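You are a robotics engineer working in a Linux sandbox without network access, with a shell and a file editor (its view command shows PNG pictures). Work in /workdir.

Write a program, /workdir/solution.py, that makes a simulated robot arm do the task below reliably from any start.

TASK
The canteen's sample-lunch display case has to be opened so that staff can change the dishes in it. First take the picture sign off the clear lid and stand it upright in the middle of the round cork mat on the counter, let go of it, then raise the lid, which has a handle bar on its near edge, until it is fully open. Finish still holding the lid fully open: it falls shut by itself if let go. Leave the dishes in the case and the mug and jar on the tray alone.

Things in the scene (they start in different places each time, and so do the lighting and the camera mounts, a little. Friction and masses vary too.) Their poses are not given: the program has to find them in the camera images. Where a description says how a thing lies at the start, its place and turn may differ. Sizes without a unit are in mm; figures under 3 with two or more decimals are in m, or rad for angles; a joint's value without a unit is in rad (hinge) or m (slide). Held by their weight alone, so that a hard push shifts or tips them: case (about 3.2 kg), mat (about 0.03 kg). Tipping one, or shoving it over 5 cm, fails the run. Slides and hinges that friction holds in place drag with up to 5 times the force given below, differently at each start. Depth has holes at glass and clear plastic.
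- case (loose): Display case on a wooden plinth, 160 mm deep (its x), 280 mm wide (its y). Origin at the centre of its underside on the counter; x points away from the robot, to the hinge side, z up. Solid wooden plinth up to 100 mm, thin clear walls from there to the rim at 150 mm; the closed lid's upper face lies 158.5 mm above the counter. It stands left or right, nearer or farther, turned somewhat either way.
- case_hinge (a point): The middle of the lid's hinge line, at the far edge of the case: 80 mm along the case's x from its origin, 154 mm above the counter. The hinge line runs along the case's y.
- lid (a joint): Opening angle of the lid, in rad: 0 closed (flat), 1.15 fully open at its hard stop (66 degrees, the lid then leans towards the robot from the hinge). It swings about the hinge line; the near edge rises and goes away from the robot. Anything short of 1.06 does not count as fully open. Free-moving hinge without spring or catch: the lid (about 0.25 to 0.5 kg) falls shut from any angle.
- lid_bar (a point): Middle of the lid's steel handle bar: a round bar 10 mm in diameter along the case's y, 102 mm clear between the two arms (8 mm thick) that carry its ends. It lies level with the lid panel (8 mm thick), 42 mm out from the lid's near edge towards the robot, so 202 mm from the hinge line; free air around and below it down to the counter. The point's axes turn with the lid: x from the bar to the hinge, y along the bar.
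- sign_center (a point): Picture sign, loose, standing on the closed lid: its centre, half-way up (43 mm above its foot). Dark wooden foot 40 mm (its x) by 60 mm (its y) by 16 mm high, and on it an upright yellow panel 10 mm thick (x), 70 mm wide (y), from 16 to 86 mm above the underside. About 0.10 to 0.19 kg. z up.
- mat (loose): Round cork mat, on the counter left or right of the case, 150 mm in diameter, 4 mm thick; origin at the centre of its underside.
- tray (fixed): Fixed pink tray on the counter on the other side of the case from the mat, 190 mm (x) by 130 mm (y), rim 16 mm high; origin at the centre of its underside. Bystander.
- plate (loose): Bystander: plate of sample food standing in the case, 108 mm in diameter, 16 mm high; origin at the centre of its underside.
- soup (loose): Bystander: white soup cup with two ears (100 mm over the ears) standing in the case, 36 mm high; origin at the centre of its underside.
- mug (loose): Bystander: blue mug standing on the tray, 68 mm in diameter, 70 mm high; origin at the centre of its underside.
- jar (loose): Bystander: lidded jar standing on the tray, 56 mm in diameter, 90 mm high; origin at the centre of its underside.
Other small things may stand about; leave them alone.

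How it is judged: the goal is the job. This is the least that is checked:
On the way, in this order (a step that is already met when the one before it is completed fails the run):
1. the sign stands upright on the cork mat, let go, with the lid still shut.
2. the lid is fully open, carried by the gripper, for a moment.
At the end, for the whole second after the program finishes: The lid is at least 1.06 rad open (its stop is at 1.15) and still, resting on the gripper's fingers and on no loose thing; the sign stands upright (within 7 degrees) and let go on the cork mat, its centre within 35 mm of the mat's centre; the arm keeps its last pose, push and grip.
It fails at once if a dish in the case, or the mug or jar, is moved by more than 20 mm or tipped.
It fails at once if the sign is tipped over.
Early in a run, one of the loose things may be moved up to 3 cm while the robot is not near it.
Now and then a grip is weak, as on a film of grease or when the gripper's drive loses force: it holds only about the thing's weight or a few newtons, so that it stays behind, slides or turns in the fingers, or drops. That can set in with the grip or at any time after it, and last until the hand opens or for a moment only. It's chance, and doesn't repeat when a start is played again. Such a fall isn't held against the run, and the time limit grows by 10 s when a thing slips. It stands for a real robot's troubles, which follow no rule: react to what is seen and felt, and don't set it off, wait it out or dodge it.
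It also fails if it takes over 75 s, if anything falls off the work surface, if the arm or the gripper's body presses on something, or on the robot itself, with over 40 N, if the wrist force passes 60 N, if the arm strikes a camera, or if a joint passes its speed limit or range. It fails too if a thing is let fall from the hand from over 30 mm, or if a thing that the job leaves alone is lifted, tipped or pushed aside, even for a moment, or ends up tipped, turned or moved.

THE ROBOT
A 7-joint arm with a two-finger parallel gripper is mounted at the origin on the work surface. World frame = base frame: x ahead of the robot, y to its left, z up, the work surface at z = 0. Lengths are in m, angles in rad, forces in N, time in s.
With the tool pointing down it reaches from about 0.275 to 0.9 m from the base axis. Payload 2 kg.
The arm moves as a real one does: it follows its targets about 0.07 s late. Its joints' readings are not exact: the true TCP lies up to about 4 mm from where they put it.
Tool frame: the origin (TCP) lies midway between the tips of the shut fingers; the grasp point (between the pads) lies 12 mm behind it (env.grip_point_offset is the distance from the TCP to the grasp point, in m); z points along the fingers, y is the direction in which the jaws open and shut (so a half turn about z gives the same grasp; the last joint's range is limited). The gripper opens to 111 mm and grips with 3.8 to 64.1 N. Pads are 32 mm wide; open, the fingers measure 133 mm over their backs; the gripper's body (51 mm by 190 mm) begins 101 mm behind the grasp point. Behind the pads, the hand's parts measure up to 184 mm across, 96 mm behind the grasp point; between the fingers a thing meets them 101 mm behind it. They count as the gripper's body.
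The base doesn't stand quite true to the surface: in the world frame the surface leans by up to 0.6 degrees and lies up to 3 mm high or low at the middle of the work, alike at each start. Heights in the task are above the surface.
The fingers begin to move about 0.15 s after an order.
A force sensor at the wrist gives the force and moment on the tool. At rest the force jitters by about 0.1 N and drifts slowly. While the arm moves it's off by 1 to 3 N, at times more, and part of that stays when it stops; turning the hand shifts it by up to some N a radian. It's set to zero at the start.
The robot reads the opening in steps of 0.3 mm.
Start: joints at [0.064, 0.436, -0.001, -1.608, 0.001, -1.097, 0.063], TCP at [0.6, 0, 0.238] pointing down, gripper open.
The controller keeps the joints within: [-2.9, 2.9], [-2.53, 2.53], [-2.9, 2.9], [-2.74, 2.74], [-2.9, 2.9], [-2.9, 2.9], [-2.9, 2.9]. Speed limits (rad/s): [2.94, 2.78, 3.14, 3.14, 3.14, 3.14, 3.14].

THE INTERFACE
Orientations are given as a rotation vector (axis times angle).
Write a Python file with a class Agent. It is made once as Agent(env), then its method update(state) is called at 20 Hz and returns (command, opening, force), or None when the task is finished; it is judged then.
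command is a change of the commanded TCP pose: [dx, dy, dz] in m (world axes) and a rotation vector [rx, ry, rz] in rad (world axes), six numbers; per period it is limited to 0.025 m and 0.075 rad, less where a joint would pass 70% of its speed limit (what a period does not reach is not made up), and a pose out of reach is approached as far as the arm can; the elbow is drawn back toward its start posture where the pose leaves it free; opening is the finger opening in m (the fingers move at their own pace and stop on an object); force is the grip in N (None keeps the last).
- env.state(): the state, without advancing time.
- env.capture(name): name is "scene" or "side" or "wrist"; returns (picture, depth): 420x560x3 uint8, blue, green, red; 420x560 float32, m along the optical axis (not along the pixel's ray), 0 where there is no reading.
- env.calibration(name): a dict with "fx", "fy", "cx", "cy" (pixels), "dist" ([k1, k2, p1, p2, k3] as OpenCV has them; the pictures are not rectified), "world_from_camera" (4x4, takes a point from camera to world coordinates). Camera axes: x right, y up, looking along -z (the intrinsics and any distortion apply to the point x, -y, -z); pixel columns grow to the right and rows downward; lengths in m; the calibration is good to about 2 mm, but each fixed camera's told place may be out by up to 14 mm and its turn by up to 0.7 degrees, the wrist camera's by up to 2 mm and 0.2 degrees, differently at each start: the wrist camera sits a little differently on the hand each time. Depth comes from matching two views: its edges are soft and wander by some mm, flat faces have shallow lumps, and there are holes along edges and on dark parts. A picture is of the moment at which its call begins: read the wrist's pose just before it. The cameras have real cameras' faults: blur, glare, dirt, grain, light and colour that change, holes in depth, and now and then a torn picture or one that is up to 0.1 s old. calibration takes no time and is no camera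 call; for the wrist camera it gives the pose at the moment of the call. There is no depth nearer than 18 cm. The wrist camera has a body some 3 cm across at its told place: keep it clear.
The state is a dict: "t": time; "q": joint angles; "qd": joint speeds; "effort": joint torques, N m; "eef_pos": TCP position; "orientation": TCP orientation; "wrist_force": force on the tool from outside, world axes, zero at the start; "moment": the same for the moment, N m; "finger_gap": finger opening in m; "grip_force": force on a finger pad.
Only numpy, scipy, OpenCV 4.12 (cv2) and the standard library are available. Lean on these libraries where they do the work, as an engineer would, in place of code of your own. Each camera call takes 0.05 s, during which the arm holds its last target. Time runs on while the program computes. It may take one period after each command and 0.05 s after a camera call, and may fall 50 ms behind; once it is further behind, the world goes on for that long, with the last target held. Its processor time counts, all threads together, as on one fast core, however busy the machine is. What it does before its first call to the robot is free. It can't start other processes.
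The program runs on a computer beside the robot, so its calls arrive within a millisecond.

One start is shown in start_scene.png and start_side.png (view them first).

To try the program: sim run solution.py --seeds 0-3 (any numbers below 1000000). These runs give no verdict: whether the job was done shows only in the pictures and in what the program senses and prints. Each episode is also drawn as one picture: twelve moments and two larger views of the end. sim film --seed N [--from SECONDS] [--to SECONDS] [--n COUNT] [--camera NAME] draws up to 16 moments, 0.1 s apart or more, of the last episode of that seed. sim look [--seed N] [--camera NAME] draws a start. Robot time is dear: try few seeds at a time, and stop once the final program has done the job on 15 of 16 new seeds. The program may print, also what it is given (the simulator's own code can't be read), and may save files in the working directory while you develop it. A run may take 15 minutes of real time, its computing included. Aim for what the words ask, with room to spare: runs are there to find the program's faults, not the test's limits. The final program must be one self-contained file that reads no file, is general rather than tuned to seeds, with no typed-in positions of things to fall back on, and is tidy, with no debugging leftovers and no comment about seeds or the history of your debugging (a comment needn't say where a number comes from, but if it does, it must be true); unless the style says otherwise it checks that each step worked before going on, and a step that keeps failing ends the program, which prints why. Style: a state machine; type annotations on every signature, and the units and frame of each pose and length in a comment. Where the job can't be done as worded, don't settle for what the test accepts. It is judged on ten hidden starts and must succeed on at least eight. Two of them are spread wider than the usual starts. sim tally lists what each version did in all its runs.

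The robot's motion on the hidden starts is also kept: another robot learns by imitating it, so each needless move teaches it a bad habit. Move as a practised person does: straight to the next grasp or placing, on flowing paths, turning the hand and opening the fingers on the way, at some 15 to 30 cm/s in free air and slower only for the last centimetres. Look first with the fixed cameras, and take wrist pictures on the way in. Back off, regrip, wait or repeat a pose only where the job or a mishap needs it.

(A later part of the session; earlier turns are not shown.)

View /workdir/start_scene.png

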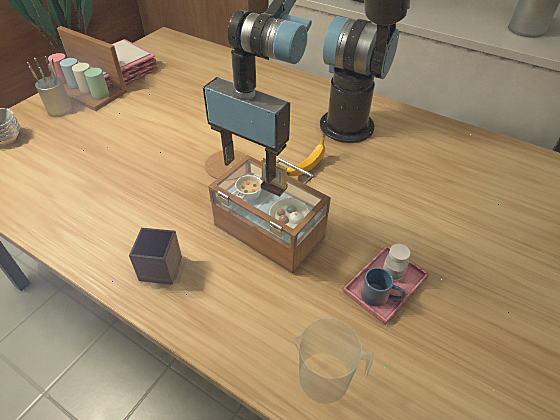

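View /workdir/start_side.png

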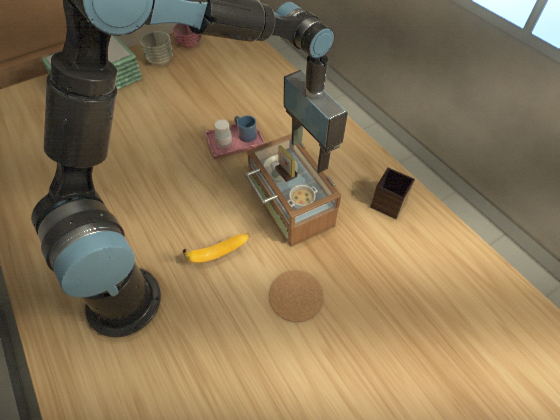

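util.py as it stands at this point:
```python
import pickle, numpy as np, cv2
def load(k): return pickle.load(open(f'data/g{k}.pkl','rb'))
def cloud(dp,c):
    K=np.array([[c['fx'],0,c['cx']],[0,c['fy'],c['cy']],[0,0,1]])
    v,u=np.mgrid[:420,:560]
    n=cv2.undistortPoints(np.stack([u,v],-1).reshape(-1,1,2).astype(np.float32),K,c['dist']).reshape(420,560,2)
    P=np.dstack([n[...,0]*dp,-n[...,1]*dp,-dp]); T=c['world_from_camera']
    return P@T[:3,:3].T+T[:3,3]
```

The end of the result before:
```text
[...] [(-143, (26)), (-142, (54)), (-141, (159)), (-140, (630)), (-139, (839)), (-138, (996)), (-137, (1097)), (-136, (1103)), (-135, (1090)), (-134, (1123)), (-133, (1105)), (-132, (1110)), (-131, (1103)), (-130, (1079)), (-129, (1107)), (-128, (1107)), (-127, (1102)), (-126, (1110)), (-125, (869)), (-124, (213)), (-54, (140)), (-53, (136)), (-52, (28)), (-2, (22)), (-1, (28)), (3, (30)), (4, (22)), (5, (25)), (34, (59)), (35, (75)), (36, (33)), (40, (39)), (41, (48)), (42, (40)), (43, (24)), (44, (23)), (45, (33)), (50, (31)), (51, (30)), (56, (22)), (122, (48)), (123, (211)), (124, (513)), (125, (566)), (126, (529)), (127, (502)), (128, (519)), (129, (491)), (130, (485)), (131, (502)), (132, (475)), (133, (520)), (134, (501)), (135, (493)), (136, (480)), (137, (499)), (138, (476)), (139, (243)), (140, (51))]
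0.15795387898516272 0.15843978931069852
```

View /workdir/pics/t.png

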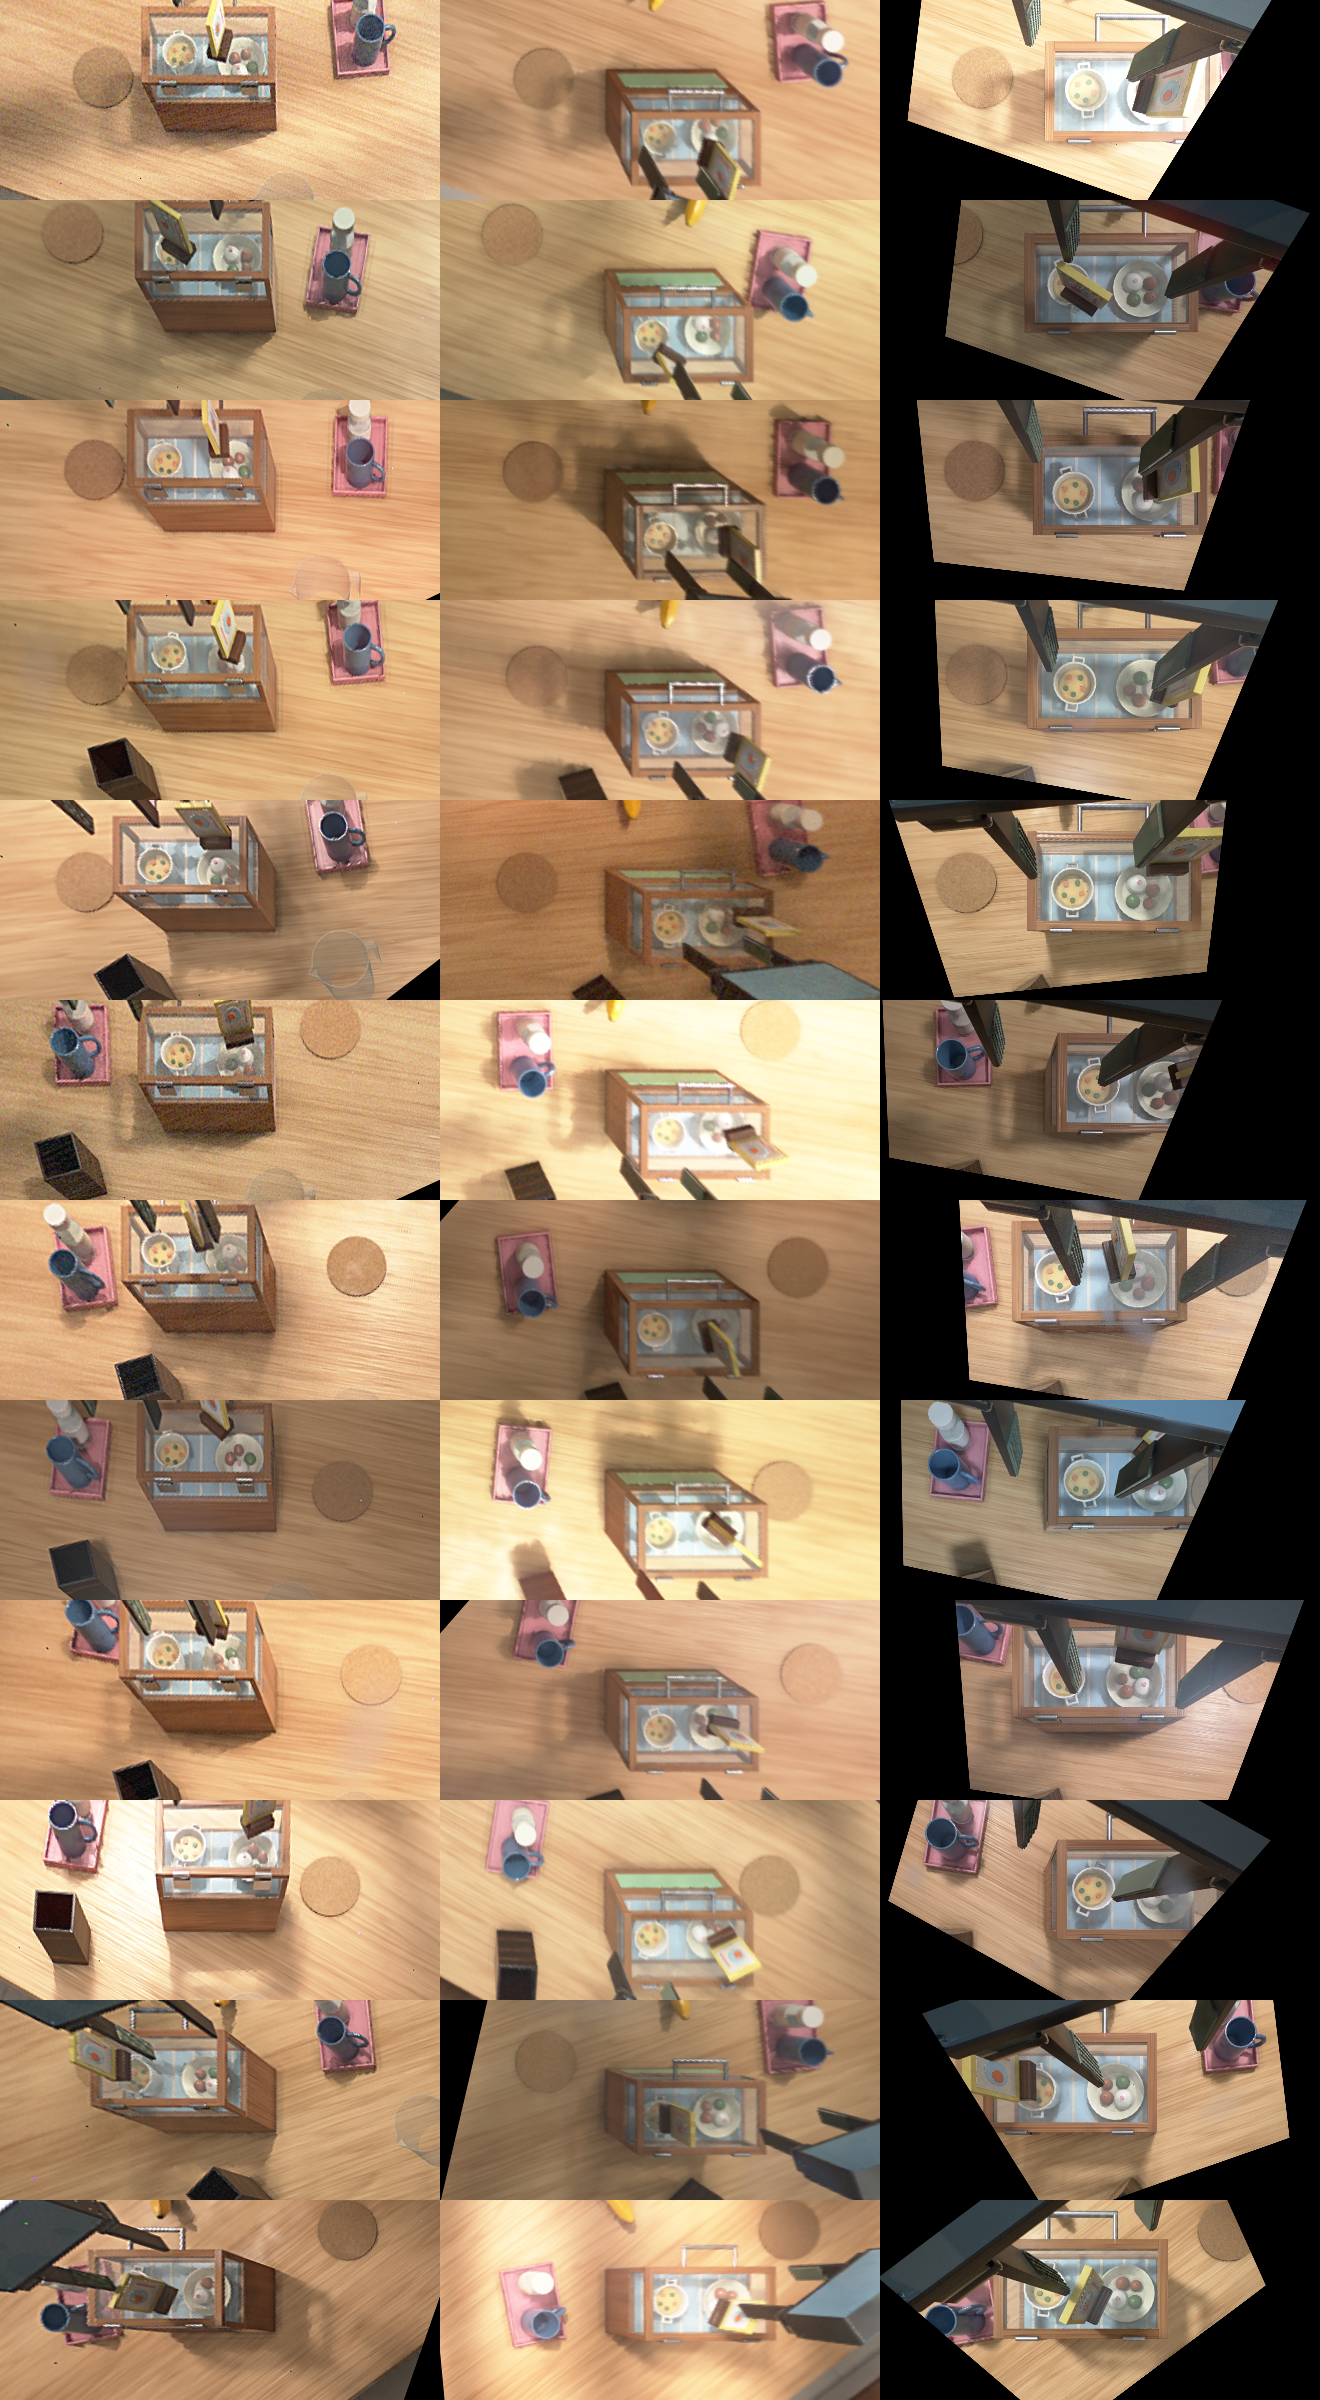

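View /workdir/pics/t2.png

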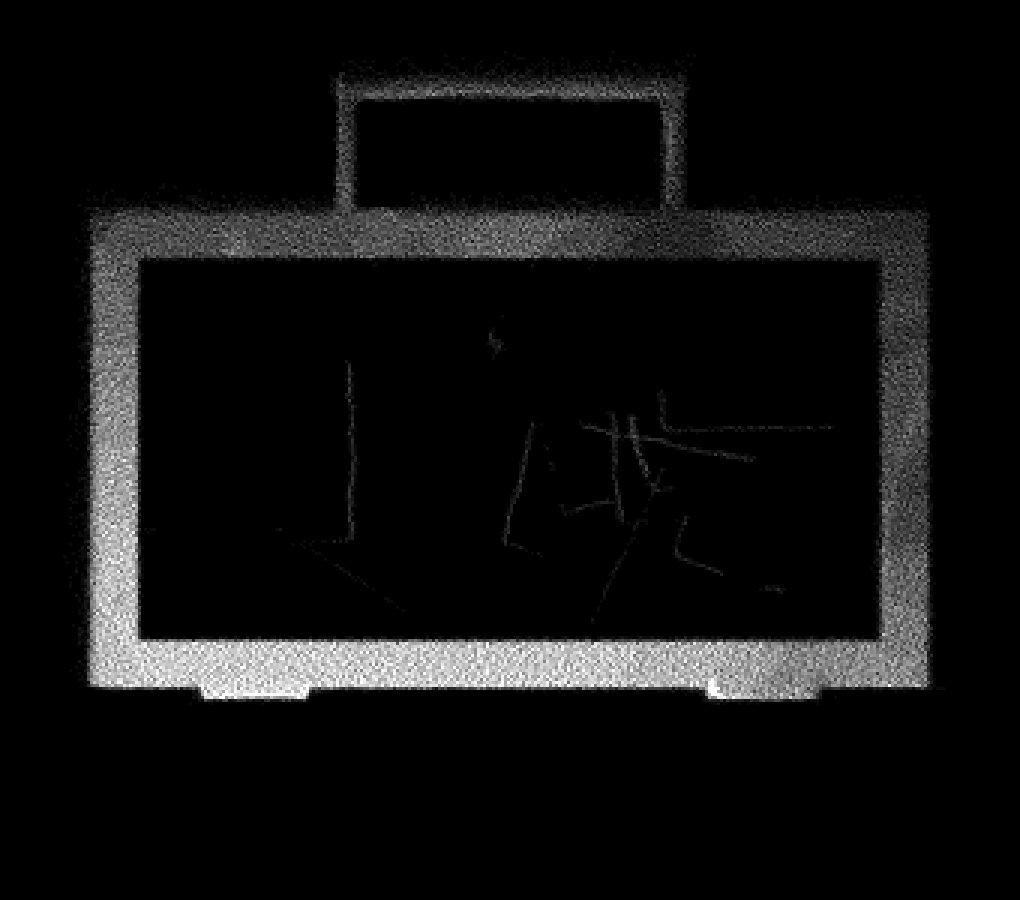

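```bash
cd /workdir; cat > p2.py <<'E'
from util import *
res=pickle.load(open('data/orth.pkl','rb'))
s=.0025
g=np.stack(np.mgrid[-34:35,-34:35][::-1],-1).astype(np.float32); r=np.linalg.norm(g,axis=-1)+1e-6
w=np.exp(-((r-30)/1.2)**2); w/=w.sum(); kx=w*g[...,0]/r; ky=w*g[...,1]/r
def score(F,ok,sig=1.2):
    F=cv2.GaussianBlur(F,(0,0),sig); gx=cv2.Sobel(F,-1,1,0); gy=cv2.Sobel(F,-1,0,1); m=np.hypot(gx,gy)
    e=1.5*np.median(m[ok]); n=ok/np.hypot(m,e)
    return cv2.filter2D((gx*n).astype(np.float32),-1,kx,borderType=0)+cv2.filter2D((gy*n).astype(np.float32),-1,ky,borderType=0)
for k in range(12):
  for n in ('scene','side','wrist'):
    I,Z=res[k,n]; L=np.log(I.astype(np.float32)+8)
    flat=(np.abs(Z)<.014).astype(np.uint8); flat=cv2.morphologyEx(flat,cv2.MORPH_CLOSE,np.ones((3,3))); ok=cv2.erode(flat,np.ones((5,5)))>0
    v=(np.abs(Z)<.014).astype(np.float32); Zf=cv2.blur(np.nan_to_num(Z)*v,(3,3))/(cv2.blur(v,(3,3))+1e-6)
    S={'G':score(L[...,1],ok),'G-R':score(L[...,1]-L[...,2],ok),'B-R':score(L[...,0]-L[...,2],ok),'Z':score(-Zf,ok)}
    S['all']=(S['G']+S['G-R']+S['Z'])/3
    i=np.unravel_index(S['all'].argmax(),Z.shape); out=f'{k} {n:6s} {i[0]:4d}{i[1]:4d} '
    for f,A in S.items():
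        B=A.copy(); cv2.circle(B,(int(i[1]),int(i[0])),10,0,-1); out+=f'  {f} {A[i]:.2f}/{B.max():.2f}'
    print(out)
E
python3 p2.py
```

```text
0 scene    78 103   G 0.76/0.43  G-R 0.12/0.32  B-R 0.18/0.25  Z 0.52/0.39  all 0.47/0.32
0 side     77 103   G 0.82/0.37  G-R 0.45/0.32  B-R 0.50/0.24  Z 0.61/0.33  all 0.63/0.28
0 wrist    78 102   G 0.75/0.32  G-R 0.77/0.32  B-R 0.73/0.29  Z 0.96/0.30  all 0.83/0.25
1 scene    34  73   G 0.73/0.47  G-R 0.85/0.37  B-R 0.66/0.30  Z 0.56/0.45  all 0.71/0.42
1 side     34  71   G 0.66/0.46  G-R 0.92/0.45  B-R 0.85/0.26  Z 0.66/0.35  all 0.75/0.37
1 wrist    35  74   G 0.40/0.29  G-R 0.41/0.21  B-R 0.38/0.22  Z 0.41/0.19  all 0.41/0.18
2 scene    70  94   G 0.75/0.44  G-R 0.74/0.45  B-R 0.52/0.25  Z 0.32/0.42  all 0.61/0.43
2 side     71  92   G 0.92/0.43  G-R 0.86/0.36  B-R 0.45/0.33  Z 0.68/0.36  all 0.82/0.36
2 wrist    70  94   G 0.86/0.30  G-R 0.92/0.29  B-R 0.53/0.26  Z 0.96/0.31  all 0.91/0.25
3 scene    75  96   G 0.68/0.41  G-R 0.65/0.46  B-R 0.47/0.26  Z 0.43/0.34  all 0.59/0.39
3 side     76  96   G 0.65/0.42  G-R 0.80/0.37  B-R 0.46/0.30  Z 0.64/0.36  all 0.70/0.29
3 wrist    75  97   G 0.62/0.33  G-R 0.77/0.22  B-R 0.16/0.26  Z 0.95/0.33  all 0.78/0.27
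4 scene    82  86   G 0.66/0.41  G-R 0.57/0.35  B-R 0.46/0.29  Z 0.27/0.36  all 0.50/0.35
4 side     82  86   G 0.76/0.37  G-R 0.27/0.28  B-R 0.11/0.29  Z 0.60/0.33  all 0.55/0.23
4 wrist    83  87   G 0.79/0.30  G-R 0.71/0.27  B-R 0.59/0.27  Z 0.93/0.34  all 0.81/0.24
5 scene    29 330   G 0.60/0.39  G-R 0.62/0.30  B-R 0.59/0.24  Z 0.46/0.37  all 0.56/0.31
5 side     29 329   G 0.75/0.49  G-R 0.79/0.43  B-R 0.83/0.36  Z 0.58/0.34  all 0.71/0.34
5 wrist    65  83   G 0.27/0.40  G-R 0.36/0.28  B-R -0.03/0.27  Z 0.24/0.22  all 0.29/0.21
6 scene    67 356   G 0.96/0.41  G-R 0.91/0.29  B-R 0.91/0.23  Z 0.46/0.40  all 0.78/0.31
6 side     67 357   G 0.95/0.42  G-R 0.85/0.50  B-R 0.93/0.43  Z 0.44/0.44  all 0.75/0.40
6 wrist    53  88   G 0.24/0.30  G-R 0.29/0.28  B-R -0.02/0.28  Z 0.20/0.25  all 0.24/0.22
7 scene    91 342   G 0.72/0.34  G-R 0.23/0.38  B-R -0.31/0.34  Z 0.68/0.41  all 0.54/0.34
7 side     90 341   G 0.70/0.58  G-R 0.66/0.57  B-R 0.40/0.41  Z 0.26/0.34  all 0.54/0.46
7 wrist    74  78   G 0.32/0.38  G-R 0.41/0.29  B-R -0.22/0.33  Z 0.25/0.27  all 0.33/0.31
8 scene    76 370   G 0.59/0.38  G-R 0.67/0.26  B-R 0.73/0.31  Z 0.56/0.33  all 0.60/0.27
8 side     73 369   G 0.72/0.43  G-R 0.85/0.31  B-R 0.85/0.36  Z 0.50/0.32  all 0.69/0.24
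8 wrist    36 111   G 0.17/0.31  G-R 0.15/0.29  B-R -0.17/0.35  Z 0.17/0.21  all 0.16/0.16
9 scene    87 329   G 0.86/0.54  G-R 0.86/0.52  B-R 0.87/0.48  Z 0.64/0.42  all 0.79/0.42
9 side     85 329   G 0.77/0.46  G-R 0.51/0.45  B-R 0.67/0.39  Z 0.39/0.40  all 0.56/0.43
9 wrist    53  73   G 0.45/0.33  G-R 0.32/0.37  B-R -0.08/0.26  Z 0.29/0.26  all 0.35/0.29
10 scene    56 347   G 0.42/0.37  G-R 0.23/0.26  B-R -0.18/0.28  Z 0.32/0.32  all 0.32/0.26
10 side     62 105   G 0.64/0.41  G-R 0.67/0.28  B-R 0.76/0.35  Z 0.56/0.32  all 0.62/0.27
10 wrist    58 350   G 0.41/0.30  G-R 0.33/0.29  B-R 0.15/0.26  Z 0.18/0.23  all 0.31/0.25
11 scene    31 348   G 0.83/0.40  G-R 0.25/0.27  B-R 0.11/0.27  Z 0.53/0.33  all 0.54/0.26
11 side     29 348   G 0.83/0.38  G-R 0.40/0.42  B-R 0.18/0.28  Z 0.46/0.37  all 0.56/0.38
11 wrist    31 346   G 0.52/0.28  G-R 0.15/0.22  B-R 0.13/0.24  Z 0.56/0.30  all 0.41/0.15
```

```bash
cd /workdir; cat > solution.py <<'E'
"""Move the picture sign from the display case to the cork mat, then hold the lid open.

Units are m, rad, s and N. Unless a comment says otherwise, positions are in the world
(robot base) frame. A "height" is measured from the counter, a "z" from the world origin.
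A "flat pose" is (x, y, yaw about world z). A "hand pose" is (x, y, z of the TCP, yaw about
world z, pitch about the jaw axis); with yaw and pitch 0 the hand points down, jaws along y.
"""
from __future__ import annotations

from dataclasses import dataclass, field
from enum import Enum, auto
from typing import Any, Callable, Optional

import cv2
import numpy as np
from scipy.optimize import least_squares
from scipy.spatial.transform import Rotation

Array = np.ndarray
cv2.setNumThreads(1)

# Case frame (m): origin under its middle, x towards the hinge, z up.
CASE_HALF = np.array([0.080, 0.140])
LID_FRAME_WIDTH = 0.016
LID_HEIGHT = 0.1585
HINGE_X, HINGE_HEIGHT = 0.080, 0.154
BAR_RADIUS = 0.202
LID_STOP = 1.15

SIGN_HEIGHT = 0.086
SIGN_BOXES = ((np.array([0, 0, 0.008]), np.array([0.020, 0.030, 0.008])),
              (np.array([0, 0, 0.051]), np.array([0.005, 0.035, 0.035])))
MAT_RADIUS, MAT_HEIGHT = 0.075, 0.004

PERIOD = 0.05
MEAN_SPEED, MEAN_TURN, ACCELERATION = 0.18, 0.85, 1.0
SIGN_GRASP_HEIGHT = 0.036
BAR_GRASP_DEPTH = 0.019
LAG = 0.07


def turn(yaw: float) -> Array:
    c, s = np.cos(yaw), np.sin(yaw)
    return np.array([[c, -s], [s, c]])


def to_local(xy: Array, frame: Array) -> Array:
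    return (xy - frame[:2]) @ turn(frame[2])


def to_world(xy: Array, frame: Array) -> Array:
    return xy @ turn(frame[2]).T + frame[:2]


def nearest_half_turn(angle: float, reference: float) -> float:
    return reference + (angle - reference + np.pi / 2) % np.pi - np.pi / 2


def box_distance(points: Array, half: Array) -> Array:
    excess = np.abs(points) - half
    return np.linalg.norm(np.maximum(excess, 0), axis=-1) + np.minimum(excess.max(-1), 0)


def hand_rotation(pose: Array) -> Rotation:
    return Rotation.from_euler("ZXY", [pose[3], np.pi, pose[4]])


def thin(points: Array, count: int) -> Array:
    return points[::len(points) // count + 1]


class Camera:
    def __init__(self, env: Any, name: str) -> None:
        self.env, self.name = env, name
        told = env.calibration(name)
        self.matrix = np.array([[told["fx"], 0, told["cx"]], [0, told["fy"], told["cy"]], [0, 0, 1]])
        self.distortion = np.asarray(told["dist"], float)
        pixels = np.dstack(np.meshgrid(np.arange(560.0), np.arange(420.0)))
        flat = cv2.undistortPoints(pixels.reshape(-1, 1, 2), self.matrix, self.distortion)
        self.rays = np.dstack([flat.reshape(420, 560, 2), np.ones((420, 560))]).astype(np.float32)
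        self.shift = np.zeros(2)

    def shoot(self) -> View:
        pose = np.asarray(self.env.calibration(self.name)["world_from_camera"]) @ np.diag([1, -1, -1, 1])
        picture, depth = self.env.capture(self.name)
        pose[:2, 3] += self.shift
        return View(self, pose, picture, depth)


class View:
    def __init__(self, camera: Camera, pose: Array, picture: Array, depth: Array) -> None:
        self.camera, self.pose, self.picture = camera, pose, picture
        cloud = cv2.transform(camera.rays * depth[..., None], pose[:3])
        seen = depth > 0
        self.counter = fit_counter(cloud[::6, ::6][seen[::6, ::6]])
        cloud[..., 2] -= cloud[..., 0] * self.counter[0] + cloud[..., 1] * self.counter[1] + self.counter[2]
        self.height = np.where(seen, cloud[..., 2], np.float32(np.nan))
        window = np.ones((3, 3), np.uint8)
        step = cv2.dilate(depth, window) - cv2.erode(np.where(seen, depth, np.float32(9)), window)
        self.points = cloud[seen & (step < 0.025 * depth) & (cloud[..., 2] > 0.012) & (cloud[..., 2] < 0.3)]

    def between(self, low: float, high: float) -> Array:
        return self.points[(self.points[:, 2] > low) & (self.points[:, 2] < high)]

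    def move(self, shift: Array) -> None:
        self.pose[:2, 3] += shift
        self.points[:, :2] += shift
        self.counter[2] -= self.counter[:2] @ shift


def fit_counter(points: Array) -> Array:
    near = (np.abs(points[:, 2]) < 0.035) & (np.hypot(points[:, 0] - 0.5, points[:, 1]) < 0.6)
    points = points[near].astype(float)
    design = np.c_[points[:, :2], np.ones(len(points))]
    plane, keep = np.zeros(3), np.ones(len(points), bool)
    if len(points) < 50:
        return plane
    for _ in range(5):
        plane = np.linalg.lstsq(design[keep], points[keep, 2], rcond=None)[0]
        error = np.abs(points[:, 2] - design @ plane)
        keep = error <= 3 * np.median(error)
    return plane


def lid_frame_distance(xy: Array) -> Array:
    return box_distance(xy, CASE_HALF - LID_FRAME_WIDTH / 2)


def lid_points(view: View) -> Array:
    return view.between(LID_HEIGHT - 0.009, LID_HEIGHT + 0.009)[:, :2]


def search_case(views: list[View]) -> Array:
    cell, corner = 0.01, np.array([0.2, -0.6])
    xy = np.vstack([lid_points(view) for view in views])
    counts = np.histogram2d(*((xy - corner) / cell).T, bins=(80, 120), range=((0, 80), (0, 120)))[0]
    filled = np.minimum(counts, 6).astype(np.float32)
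    offsets = np.dstack(np.mgrid[-17:18, -17:18]) * cell
    yaws = np.radians(np.arange(-75, 76, 5))
    scores = np.array([cv2.filter2D(filled, -1, np.exp(-(lid_frame_distance(offsets @ turn(yaw)) / 0.012) ** 2),
                                    borderType=cv2.BORDER_CONSTANT) for yaw in yaws])
    best, *index = np.unravel_index(scores.argmax(), scores.shape)
    return np.r_[corner + (np.array(index) + 0.5) * cell, yaws[best]]


def fit_case(view: View, guess: Array) -> Optional[Array]:
    xy, pose = thin(lid_points(view), 1200), guess
    for gate in (0.045, 0.013):
        near = xy[np.abs(lid_frame_distance(to_local(xy, pose))) < gate]
        if len(near) < 80:
            return None
        pose = least_squares(lambda p: lid_frame_distance(to_local(near, p)), pose, loss="soft_l1",
                             f_scale=0.006, x_scale=[1, 1, 8], ftol=1e-4, max_nfev=12).x
    local = np.abs(to_local(near, pose))
    on_ends = local[:, 0] < CASE_HALF[0] - 1.5 * LID_FRAME_WIDTH
    on_sides = local[:, 1] < CASE_HALF[1] - 1.5 * LID_FRAME_WIDTH
    return pose if on_ends.sum() >= 15 and on_sides.sum() >= 40 else None


def sign_distance(points: Array) -> Array:
    return np.minimum(*(box_distance(points - centre, half) for centre, half in SIGN_BOXES))


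def fit_standing_sign(points: Array, base: float) -> Optional[Array]:
    points = points - [0, 0, base]
    panel = points[(points[:, 2] > 0.025) & (points[:, 2] < SIGN_HEIGHT + 0.008)]
    if len(panel) < 30:
        return None
    sample = thin(panel, 300)[:, :2]
    close = np.linalg.norm(sample[:, None] - sample, axis=-1) < 0.04
    centre = sample[close[close.sum(1).argmax()]].mean(0)
    panel = panel[np.linalg.norm(panel[:, :2] - centre, axis=1) < 0.055]
    dx, dy, *middle = cv2.fitLine(panel[:, :2].astype(np.float32), cv2.DIST_HUBER, 0.004, 1e-4, 1e-3).ravel()
    near = thin(points[(np.linalg.norm(points[:, :2] - middle, axis=1) < 0.06) & (points[:, 2] > 0.008)], 700)
    fit = least_squares(lambda p: sign_distance(np.c_[to_local(near[:, :2], p), near[:, 2]]),
                        np.r_[middle, np.arctan2(dy, dx) + np.pi / 2].astype(float), loss="cauchy", f_scale=0.002,
                        x_scale=[1, 1, 30], ftol=1e-4, max_nfev=20)
    on_top = (np.abs(fit.fun) < 0.005) & (near[:, 2] > SIGN_HEIGHT - 0.025)
    return fit.x if on_top.sum() >= 10 and np.median(np.abs(fit.fun)) < 0.004 else None


MAT_CELL = 0.0025


def mat_scores(view: View, frame: Array, half: Array) -> Array:
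    size = tuple(int(n) for n in np.round(2 * half / MAT_CELL) + 1)
    grid = np.zeros((4, 3))
    grid[:2] = np.c_[turn(frame[2]) * MAT_CELL, to_world(-half, frame)]
    grid[2] = view.counter[:2] @ grid[:2] + [0, 0, view.counter[2] + MAT_HEIGHT]
    grid[3, 2] = 1
    homography = (np.linalg.inv(view.pose) @ grid)[:3]
    maps = cv2.initUndistortRectifyMap(view.camera.matrix, view.camera.distortion, np.linalg.inv(homography),
                                       np.eye(3), size, cv2.CV_32FC1)
    colour = np.log(cv2.remap(view.picture, *maps, cv2.INTER_LINEAR).astype(np.float32) + 8)
    height = cv2.remap(view.height, *maps, cv2.INTER_NEAREST, borderValue=np.nan)
    low = (np.abs(height) < 0.014).astype(np.float32)
    usable = cv2.erode(cv2.dilate(low, np.ones((3, 3))), np.ones((7, 7))) > 0
    if not usable.any():
        return np.zeros(size[::-1])
    height = cv2.blur(np.nan_to_num(height) * low, (3, 3)) / (cv2.blur(low, (3, 3)) + 1e-6)
    outward = np.zeros((2, *height.shape), np.float32)
    for weight, layer in ((0.45, colour[..., 1]), (0.25, colour[..., 1] - colour[..., 2]), (0.3, -height)):
        layer = cv2.GaussianBlur(layer, (0, 0), 1.2)
        slope = np.array([cv2.Sobel(layer, -1, 1, 0), cv2.Sobel(layer, -1, 0, 1)])
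        strength = np.hypot(*slope)
        outward += weight * usable * slope / np.hypot(strength, 1.5 * np.median(strength[usable]) + 1e-9)
    offsets = np.mgrid[-34:35, -34:35][::-1] * MAT_CELL
    radius = np.hypot(*offsets) + 1e-9
    rim = np.exp(-((radius - MAT_RADIUS) / 0.003) ** 2)
    return sum(cv2.filter2D(part, -1, rim / rim.sum() * offset / radius, borderType=cv2.BORDER_CONSTANT)
               for part, offset in zip(outward, offsets))


def find_mat(views: list[View], frame: Array, half: Array) -> Optional[Array]:
    scores = cv2.GaussianBlur(sum(mat_scores(view, frame, half) for view in views), (0, 0), 0.7)
    _, best, _, cell = cv2.minMaxLoc(scores)
    print('mat score', round(best, 2))
    return to_world(np.array(cell) * MAT_CELL - half, frame) if best > 0.3 else None


def ease(fraction: float) -> float:
    return 0.5 - 0.5 * np.cos(np.pi * np.clip(fraction, 0, 1))


def time_to_reach(share: float) -> float:
    return np.arccos(1 - 2 * np.clip(share, 0, 1)) / np.pi


def stroke_time(change: Array) -> float:
    length, angle = np.linalg.norm(change[:3]), np.linalg.norm(change[3:])
    return max(length / MEAN_SPEED, np.pi * np.sqrt(length / (2 * ACCELERATION)),
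               angle / MEAN_TURN, np.sqrt(angle), 0.2)


UP = np.array([0.0, 0, 1, 0, 0])


@dataclass
class Path:
    origin: Array
    strokes: list[tuple[float, float, Array]] = field(default_factory=list)

    def add(self, change: Array, start: float, duration: Optional[float] = None) -> float:
        duration = duration or stroke_time(change)
        self.strokes.append((start, duration, change))
        return start + duration

    def at(self, time: float) -> Array:
        return self.origin + sum(change * ease((time - start) / duration) for start, duration, change in self.strokes)

    def steer(self, goal: Array, time: float) -> None:
        change = goal - self.goal
        self.add(change, time, max(stroke_time(change), 0.35))

    @property
    def goal(self) -> Array:
        return self.at(np.inf)

    @property
    def end(self) -> float:
        return max((start + duration for start, duration, _ in self.strokes), default=0.0)


class Step(Enum):
    SURVEY = auto()
    REACH_SIGN = auto()
    GRIP_SIGN = auto()
    LIFT_SIGN = auto()
    CARRY_SIGN = auto()
    SET_DOWN = auto()
    RELEASE_SIGN = auto()
    REACH_BAR = auto()
    GRIP_BAR = auto()
    RAISE_LID = auto()
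    HOLD_LID = auto()
    DONE = auto()


class Agent:
    def __init__(self, env: Any) -> None:
        self.cameras = {name: Camera(env, name) for name in ("scene", "side", "wrist")}
        self.state = env.state()
        self.commanded = np.r_[self.state["eef_pos"], 0, 0]
        self.path = Path(self.commanded.copy())
        self.opening, self.force = 0.111, 25.0
        self.step, self.clock, self.fresh = Step.SURVEY, 0.0, True
        self.looks: list[float] = []

    def update(self, state: dict) -> Optional[tuple[Array, float, float]]:
        self.clock += min(state["t"] - self.state["t"], 1.5 * PERIOD)
        self.state = state
        while self.step is not Step.DONE:
            following = getattr(self, self.step.name.lower())()
            self.fresh = following is not None
            if following is None:
                return self.command(), self.opening, self.force
            print(f"{state['t']:.2f} {following.name}")
            self.step, self.clock = following, 0.0
            self.path = Path(self.commanded.copy())
        return None

    def command(self) -> Array:
        change = self.path.at(self.clock + PERIOD) - self.commanded
        change /= max(1.0, np.linalg.norm(change[:3]) / 0.024, np.linalg.norm(change[3:]) / 0.072)
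        rotation = hand_rotation(self.commanded + change) * hand_rotation(self.commanded).inv()
        self.commanded = self.commanded + change
        return np.r_[change[:3], rotation.as_rotvec()]

    def counter_z(self, xy: Array) -> float:
        return self.counter[:2] @ xy[:2] + self.counter[2]

    def hand_pose(self, xy: Array, height: float, yaw: float) -> Array:
        return np.r_[xy[:2], self.counter_z(xy) + height, yaw, 0]

    def look_due(self) -> bool:
        if self.looks and self.clock >= self.looks[0]:
            self.looks.pop(0)
            return True
        return False

    def hop(self, goal: Array, cruise: float, leave: float, arrive: float, sink_time: float = 0.0) -> float:
        start = self.path.goal
        floor = self.counter_z(goal)
        rise = max(floor + cruise - start[2], 1e-6)
        risen = self.path.add(UP * rise, self.clock)
        depart = self.clock + (risen - self.clock) * time_to_reach((floor + leave - start[2]) / rise)
        across = self.path.add((goal - start) * (1 - UP), depart)
        sink = goal - self.path.goal
        duration = max(stroke_time(sink), sink_time)
        self.path.add(sink, across - duration * time_to_reach((cruise - arrive) / -sink[2]), duration)
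        return across

    def away_from_hand(self, points: Array) -> Array:
        world = points + np.outer(points[:, :2] @ self.counter[:2] + self.counter[2], [0, 0, 1])
        tool = Rotation.from_rotvec(self.state["orientation"]).inv().apply(world - self.state["eef_pos"])
        on_finger = (np.abs(tool[:, 0]) < 0.028) & (tool[:, 2] < 0.008) & (
            np.abs(np.abs(tool[:, 1]) - self.state["finger_gap"] / 2 - 0.005) < 0.016)
        return points[~on_finger]

    def survey(self) -> Optional[Step]:
        views = [camera.shoot() for camera in self.cameras.values()]
        rough = search_case(views)
        fits = [fit_case(view, rough) for view in views]
        self.case, self.counter = fits[2], views[2].counter
        for view, fit in zip(views[:2], fits):
            view.camera.shift += self.case[:2] - fit[:2]
            view.move(self.case[:2] - fit[:2])
        points = np.vstack([thin(view.between(LID_HEIGHT + 0.008, 0.26), 2500) for view in views])
        points = self.away_from_hand(points[box_distance(to_local(points[:, :2], self.case), CASE_HALF) < 0.02])
        self.sign = fit_standing_sign(points, LID_HEIGHT)
        self.mat = find_mat(views, self.case, np.array([0.35, 0.6]))
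        print('case', self.case, 'sign', self.sign, 'mat', self.mat)
        options = []
        for bar_yaw in self.case[2] + np.array([-np.pi / 2, np.pi / 2]):
            sign_yaw = nearest_half_turn(self.sign[2] + np.pi / 2, bar_yaw / 2)
            twist = max(abs(yaw - np.arctan2(p[1], p[0])) for yaw, p in
                        ((sign_yaw, self.sign), (bar_yaw, self.mat), (bar_yaw, self.case)))
            options.append((twist > 2.55, abs(sign_yaw) + abs(bar_yaw - sign_yaw), sign_yaw, bar_yaw))
        *_, self.sign_yaw, self.bar_yaw = min(options)
        return Step.REACH_SIGN

    def sign_grasp(self) -> Array:
        return self.hand_pose(self.sign, LID_HEIGHT + SIGN_GRASP_HEIGHT,
                              nearest_half_turn(self.sign[2] + np.pi / 2, self.sign_yaw))

    def reach_sign(self) -> Optional[Step]:
        top = LID_HEIGHT + SIGN_HEIGHT
        if self.fresh:
            across = self.hop(self.sign_grasp(), top + 0.04, top + 0.015, top + 0.025, 0.9)
            self.looks = [across]
        if self.clock > 0.3:
            self.opening = 0.06 if self.looks else 0.036
        if self.look_due():
            view = self.cameras["wrist"].shoot()
            points = view.between(LID_HEIGHT + 0.008, top + 0.01)
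            points = self.away_from_hand(points[np.linalg.norm(points[:, :2] - self.sign[:2], axis=1) < 0.09])
            sign = fit_standing_sign(points, LID_HEIGHT)
            print('sign', sign, 'case', fit_case(view, self.case), view.counter)
            if sign is not None:
                self.sign = sign
                self.path.steer(self.sign_grasp(), self.clock)
        return Step.GRIP_SIGN if not self.looks and self.clock >= self.path.end else None

    def grip_sign(self) -> Optional[Step]:
        self.opening, self.force = 0.0, 25.0
        if self.state["grip_force"] > 15 and self.state["finger_gap"] < 0.014 or self.clock > 1.5:
            return Step.CARRY_SIGN
        return None

    def carry_sign(self) -> Optional[Step]:
        held = SIGN_GRASP_HEIGHT
        if self.fresh:
            across = self.hop(self.hand_pose(self.mat, MAT_HEIGHT + held + 0.005, self.bar_yaw),
                              LID_HEIGHT + held + 0.035, LID_HEIGHT + held + 0.022, 0.15, 1.2)
            self.looks = [0.0, 0.3, across]
        if self.look_due():
            view = self.cameras["wrist"].shoot()
            if not self.looks:
                mat = find_mat([view], np.r_[self.mat, 0], np.array([0.14, 0.14]))
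                print('mat', mat, view.counter)
                if mat is not None:
                    self.mat = mat
                    self.path.steer(self.hand_pose(self.mat, MAT_HEIGHT + held + 0.005, self.bar_yaw), self.clock)
        return Step.SET_DOWN if not self.looks and self.clock >= self.path.end - 0.05 else None

    def set_down(self) -> Optional[Step]:
        if self.fresh:
            self.rest_force = self.state["wrist_force"]
        if self.state["wrist_force"][2] - self.rest_force[2] > 3 or self.clock > 1.0:
            self.commanded_at_contact = self.commanded
            return Step.RELEASE_SIGN
        self.path.origin = self.commanded - UP * 0.015 * PERIOD
        return None

    def release_sign(self) -> Optional[Step]:
        self.opening = 0.034
        return Step.REACH_BAR if self.state["finger_gap"] > 0.022 else None

    def bar_grasp(self, angle: float = 0.0, radius: float = BAR_RADIUS) -> Array:
        xy = to_world(np.array([HINGE_X - radius * np.cos(angle), 0]), self.case)
        return self.hand_pose(xy, HINGE_HEIGHT + radius * np.sin(angle) - BAR_GRASP_DEPTH,
                              nearest_half_turn(self.case[2] + np.pi / 2, self.bar_yaw))

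    def reach_bar(self) -> Optional[Step]:
        if self.fresh:
            across = self.hop(self.bar_grasp(), LID_HEIGHT + 0.04, 0.11, LID_HEIGHT + 0.025, 0.8)
            self.looks = [0.45, across]
        if self.look_due():
            view = self.cameras["wrist"].shoot()
            if not self.looks:
                case = fit_case(view, self.case)
                print('case', case, view.counter)
                if case is not None:
                    self.case = case
                    self.path.steer(self.bar_grasp(), self.clock)
        return Step.GRIP_BAR if not self.looks and self.clock >= self.path.end else None

    def grip_bar(self) -> Optional[Step]:
        self.opening, self.force = 0.0, 15.0
        if self.state["grip_force"] > 10 and self.state["finger_gap"] < 0.014 or self.clock > 1.5:
            return Step.RAISE_LID
        return None

    def raise_lid(self) -> Optional[Step]:
        angle = 1.08 * ease((self.clock + PERIOD) / 1.8) + 0.08 * max(0, self.clock - 1.5)
        self.path.origin = self.bar_grasp(angle)
        if self.clock < 1.8:
            self.rest_force = self.state["wrist_force"]
        push = (self.rest_force - self.state["wrist_force"])[:2] @ turn(self.case[2])[:, 0]
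        if angle > 1.18 or push > 3:
            print('angle', angle, push)
            return Step.HOLD_LID
        return None

    def hold_lid(self) -> Optional[Step]:
        return Step.DONE if self.clock > 0.5 else None
E
cat > dbg_tail.py <<'E'

import pickle as _pk, os as _os, time as _tm
class _Env:
    def __init__(s,env,log): s.e=env; s.log=log; s.grip_point_offset=env.grip_point_offset; s.a=None
    def state(s): return s.e.state()
    def calibration(s,n): return s.e.calibration(n)
    def capture(s,n):
        c=s.e.calibration(n); st=s.e.state(); r=s.e.capture(n)
        s.log['pics'].append(dict(name=n,im=r[0],dp=r[1],cal=c,st=st,step=s.a.step.name)); return r
_A=Agent
class Agent(_A):
    def __init__(s,env):
        np.set_printoptions(precision=4,suppress=True)
        s._log=dict(pics=[],rows=[]); e=_Env(env,s._log); e.a=s
        s._f=f"data/r{len([f for f in _os.listdir('data') if f.startswith('r')])}.pkl"; print(s._f)
        _pk.dump(s._log,open(s._f,'wb')); s._n=0
        super().__init__(e)
    def update(s,st):
        t0=_tm.process_time(); step=s.step
        try: r=super().update(st)
        except Exception:
            s._save(); raise
        s._log['rows'].append(dict(st=st,step=s.step.name,cmd=s.commanded.copy(),op=s.opening,cpu=_tm.process_time()-t0))
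        if r is None: s._save()
        elif len(s._log['rows'])%10==0: _pk.dump(dict(rows=s._log['rows'],pics=[]),open(s._f,'wb'))
        return r
    def _save(s):
        s._log['vars']={k:v for k,v in s.__dict__.items() if isinstance(v,(np.ndarray,float))}
        _pk.dump(s._log,open(s._f,'wb'))
E
cat > go.sh <<'E'
cd /workdir; cat solution.py dbg_tail.py > dbg.py; sim run dbg.py --seeds $1
E
cat > show.py <<'E'
import pickle,sys,numpy as np
from scipy.spatial.transform import Rotation as R
np.set_printoptions(precision=1,suppress=True,linewidth=200,floatmode='fixed')
L=pickle.load(open(f'data/r{sys.argv[1]}.pkl','rb'))
a,b=(float(sys.argv[2]),float(sys.argv[3])) if len(sys.argv)>2 else (0,99)
p=None
for r in L['rows']:
    s=r['st']
    v=0 if p is None else np.linalg.norm(s['eef_pos']-p['eef_pos'])/(s['t']-p['t']); p=s
    if a<=s['t']<=b: print(f"{s['t']:.2f} {r['step'][:10]:10s}",s['eef_pos']*1000,(r['cmd'][:3]-s['eef_pos'])*1000,f"v{v*100:.0f} yaw{r['cmd'][3]:.2f} q7 {s['q'][6]:.2f} F",s['wrist_force'],f"gap{s['finger_gap']*1000:.1f} g{s['grip_force']:.1f}", f"cpu{r['cpu']*1000:.0f}" if r['cpu']>.01 else '')
E
bash go.sh 0; python3 show.py 0
```

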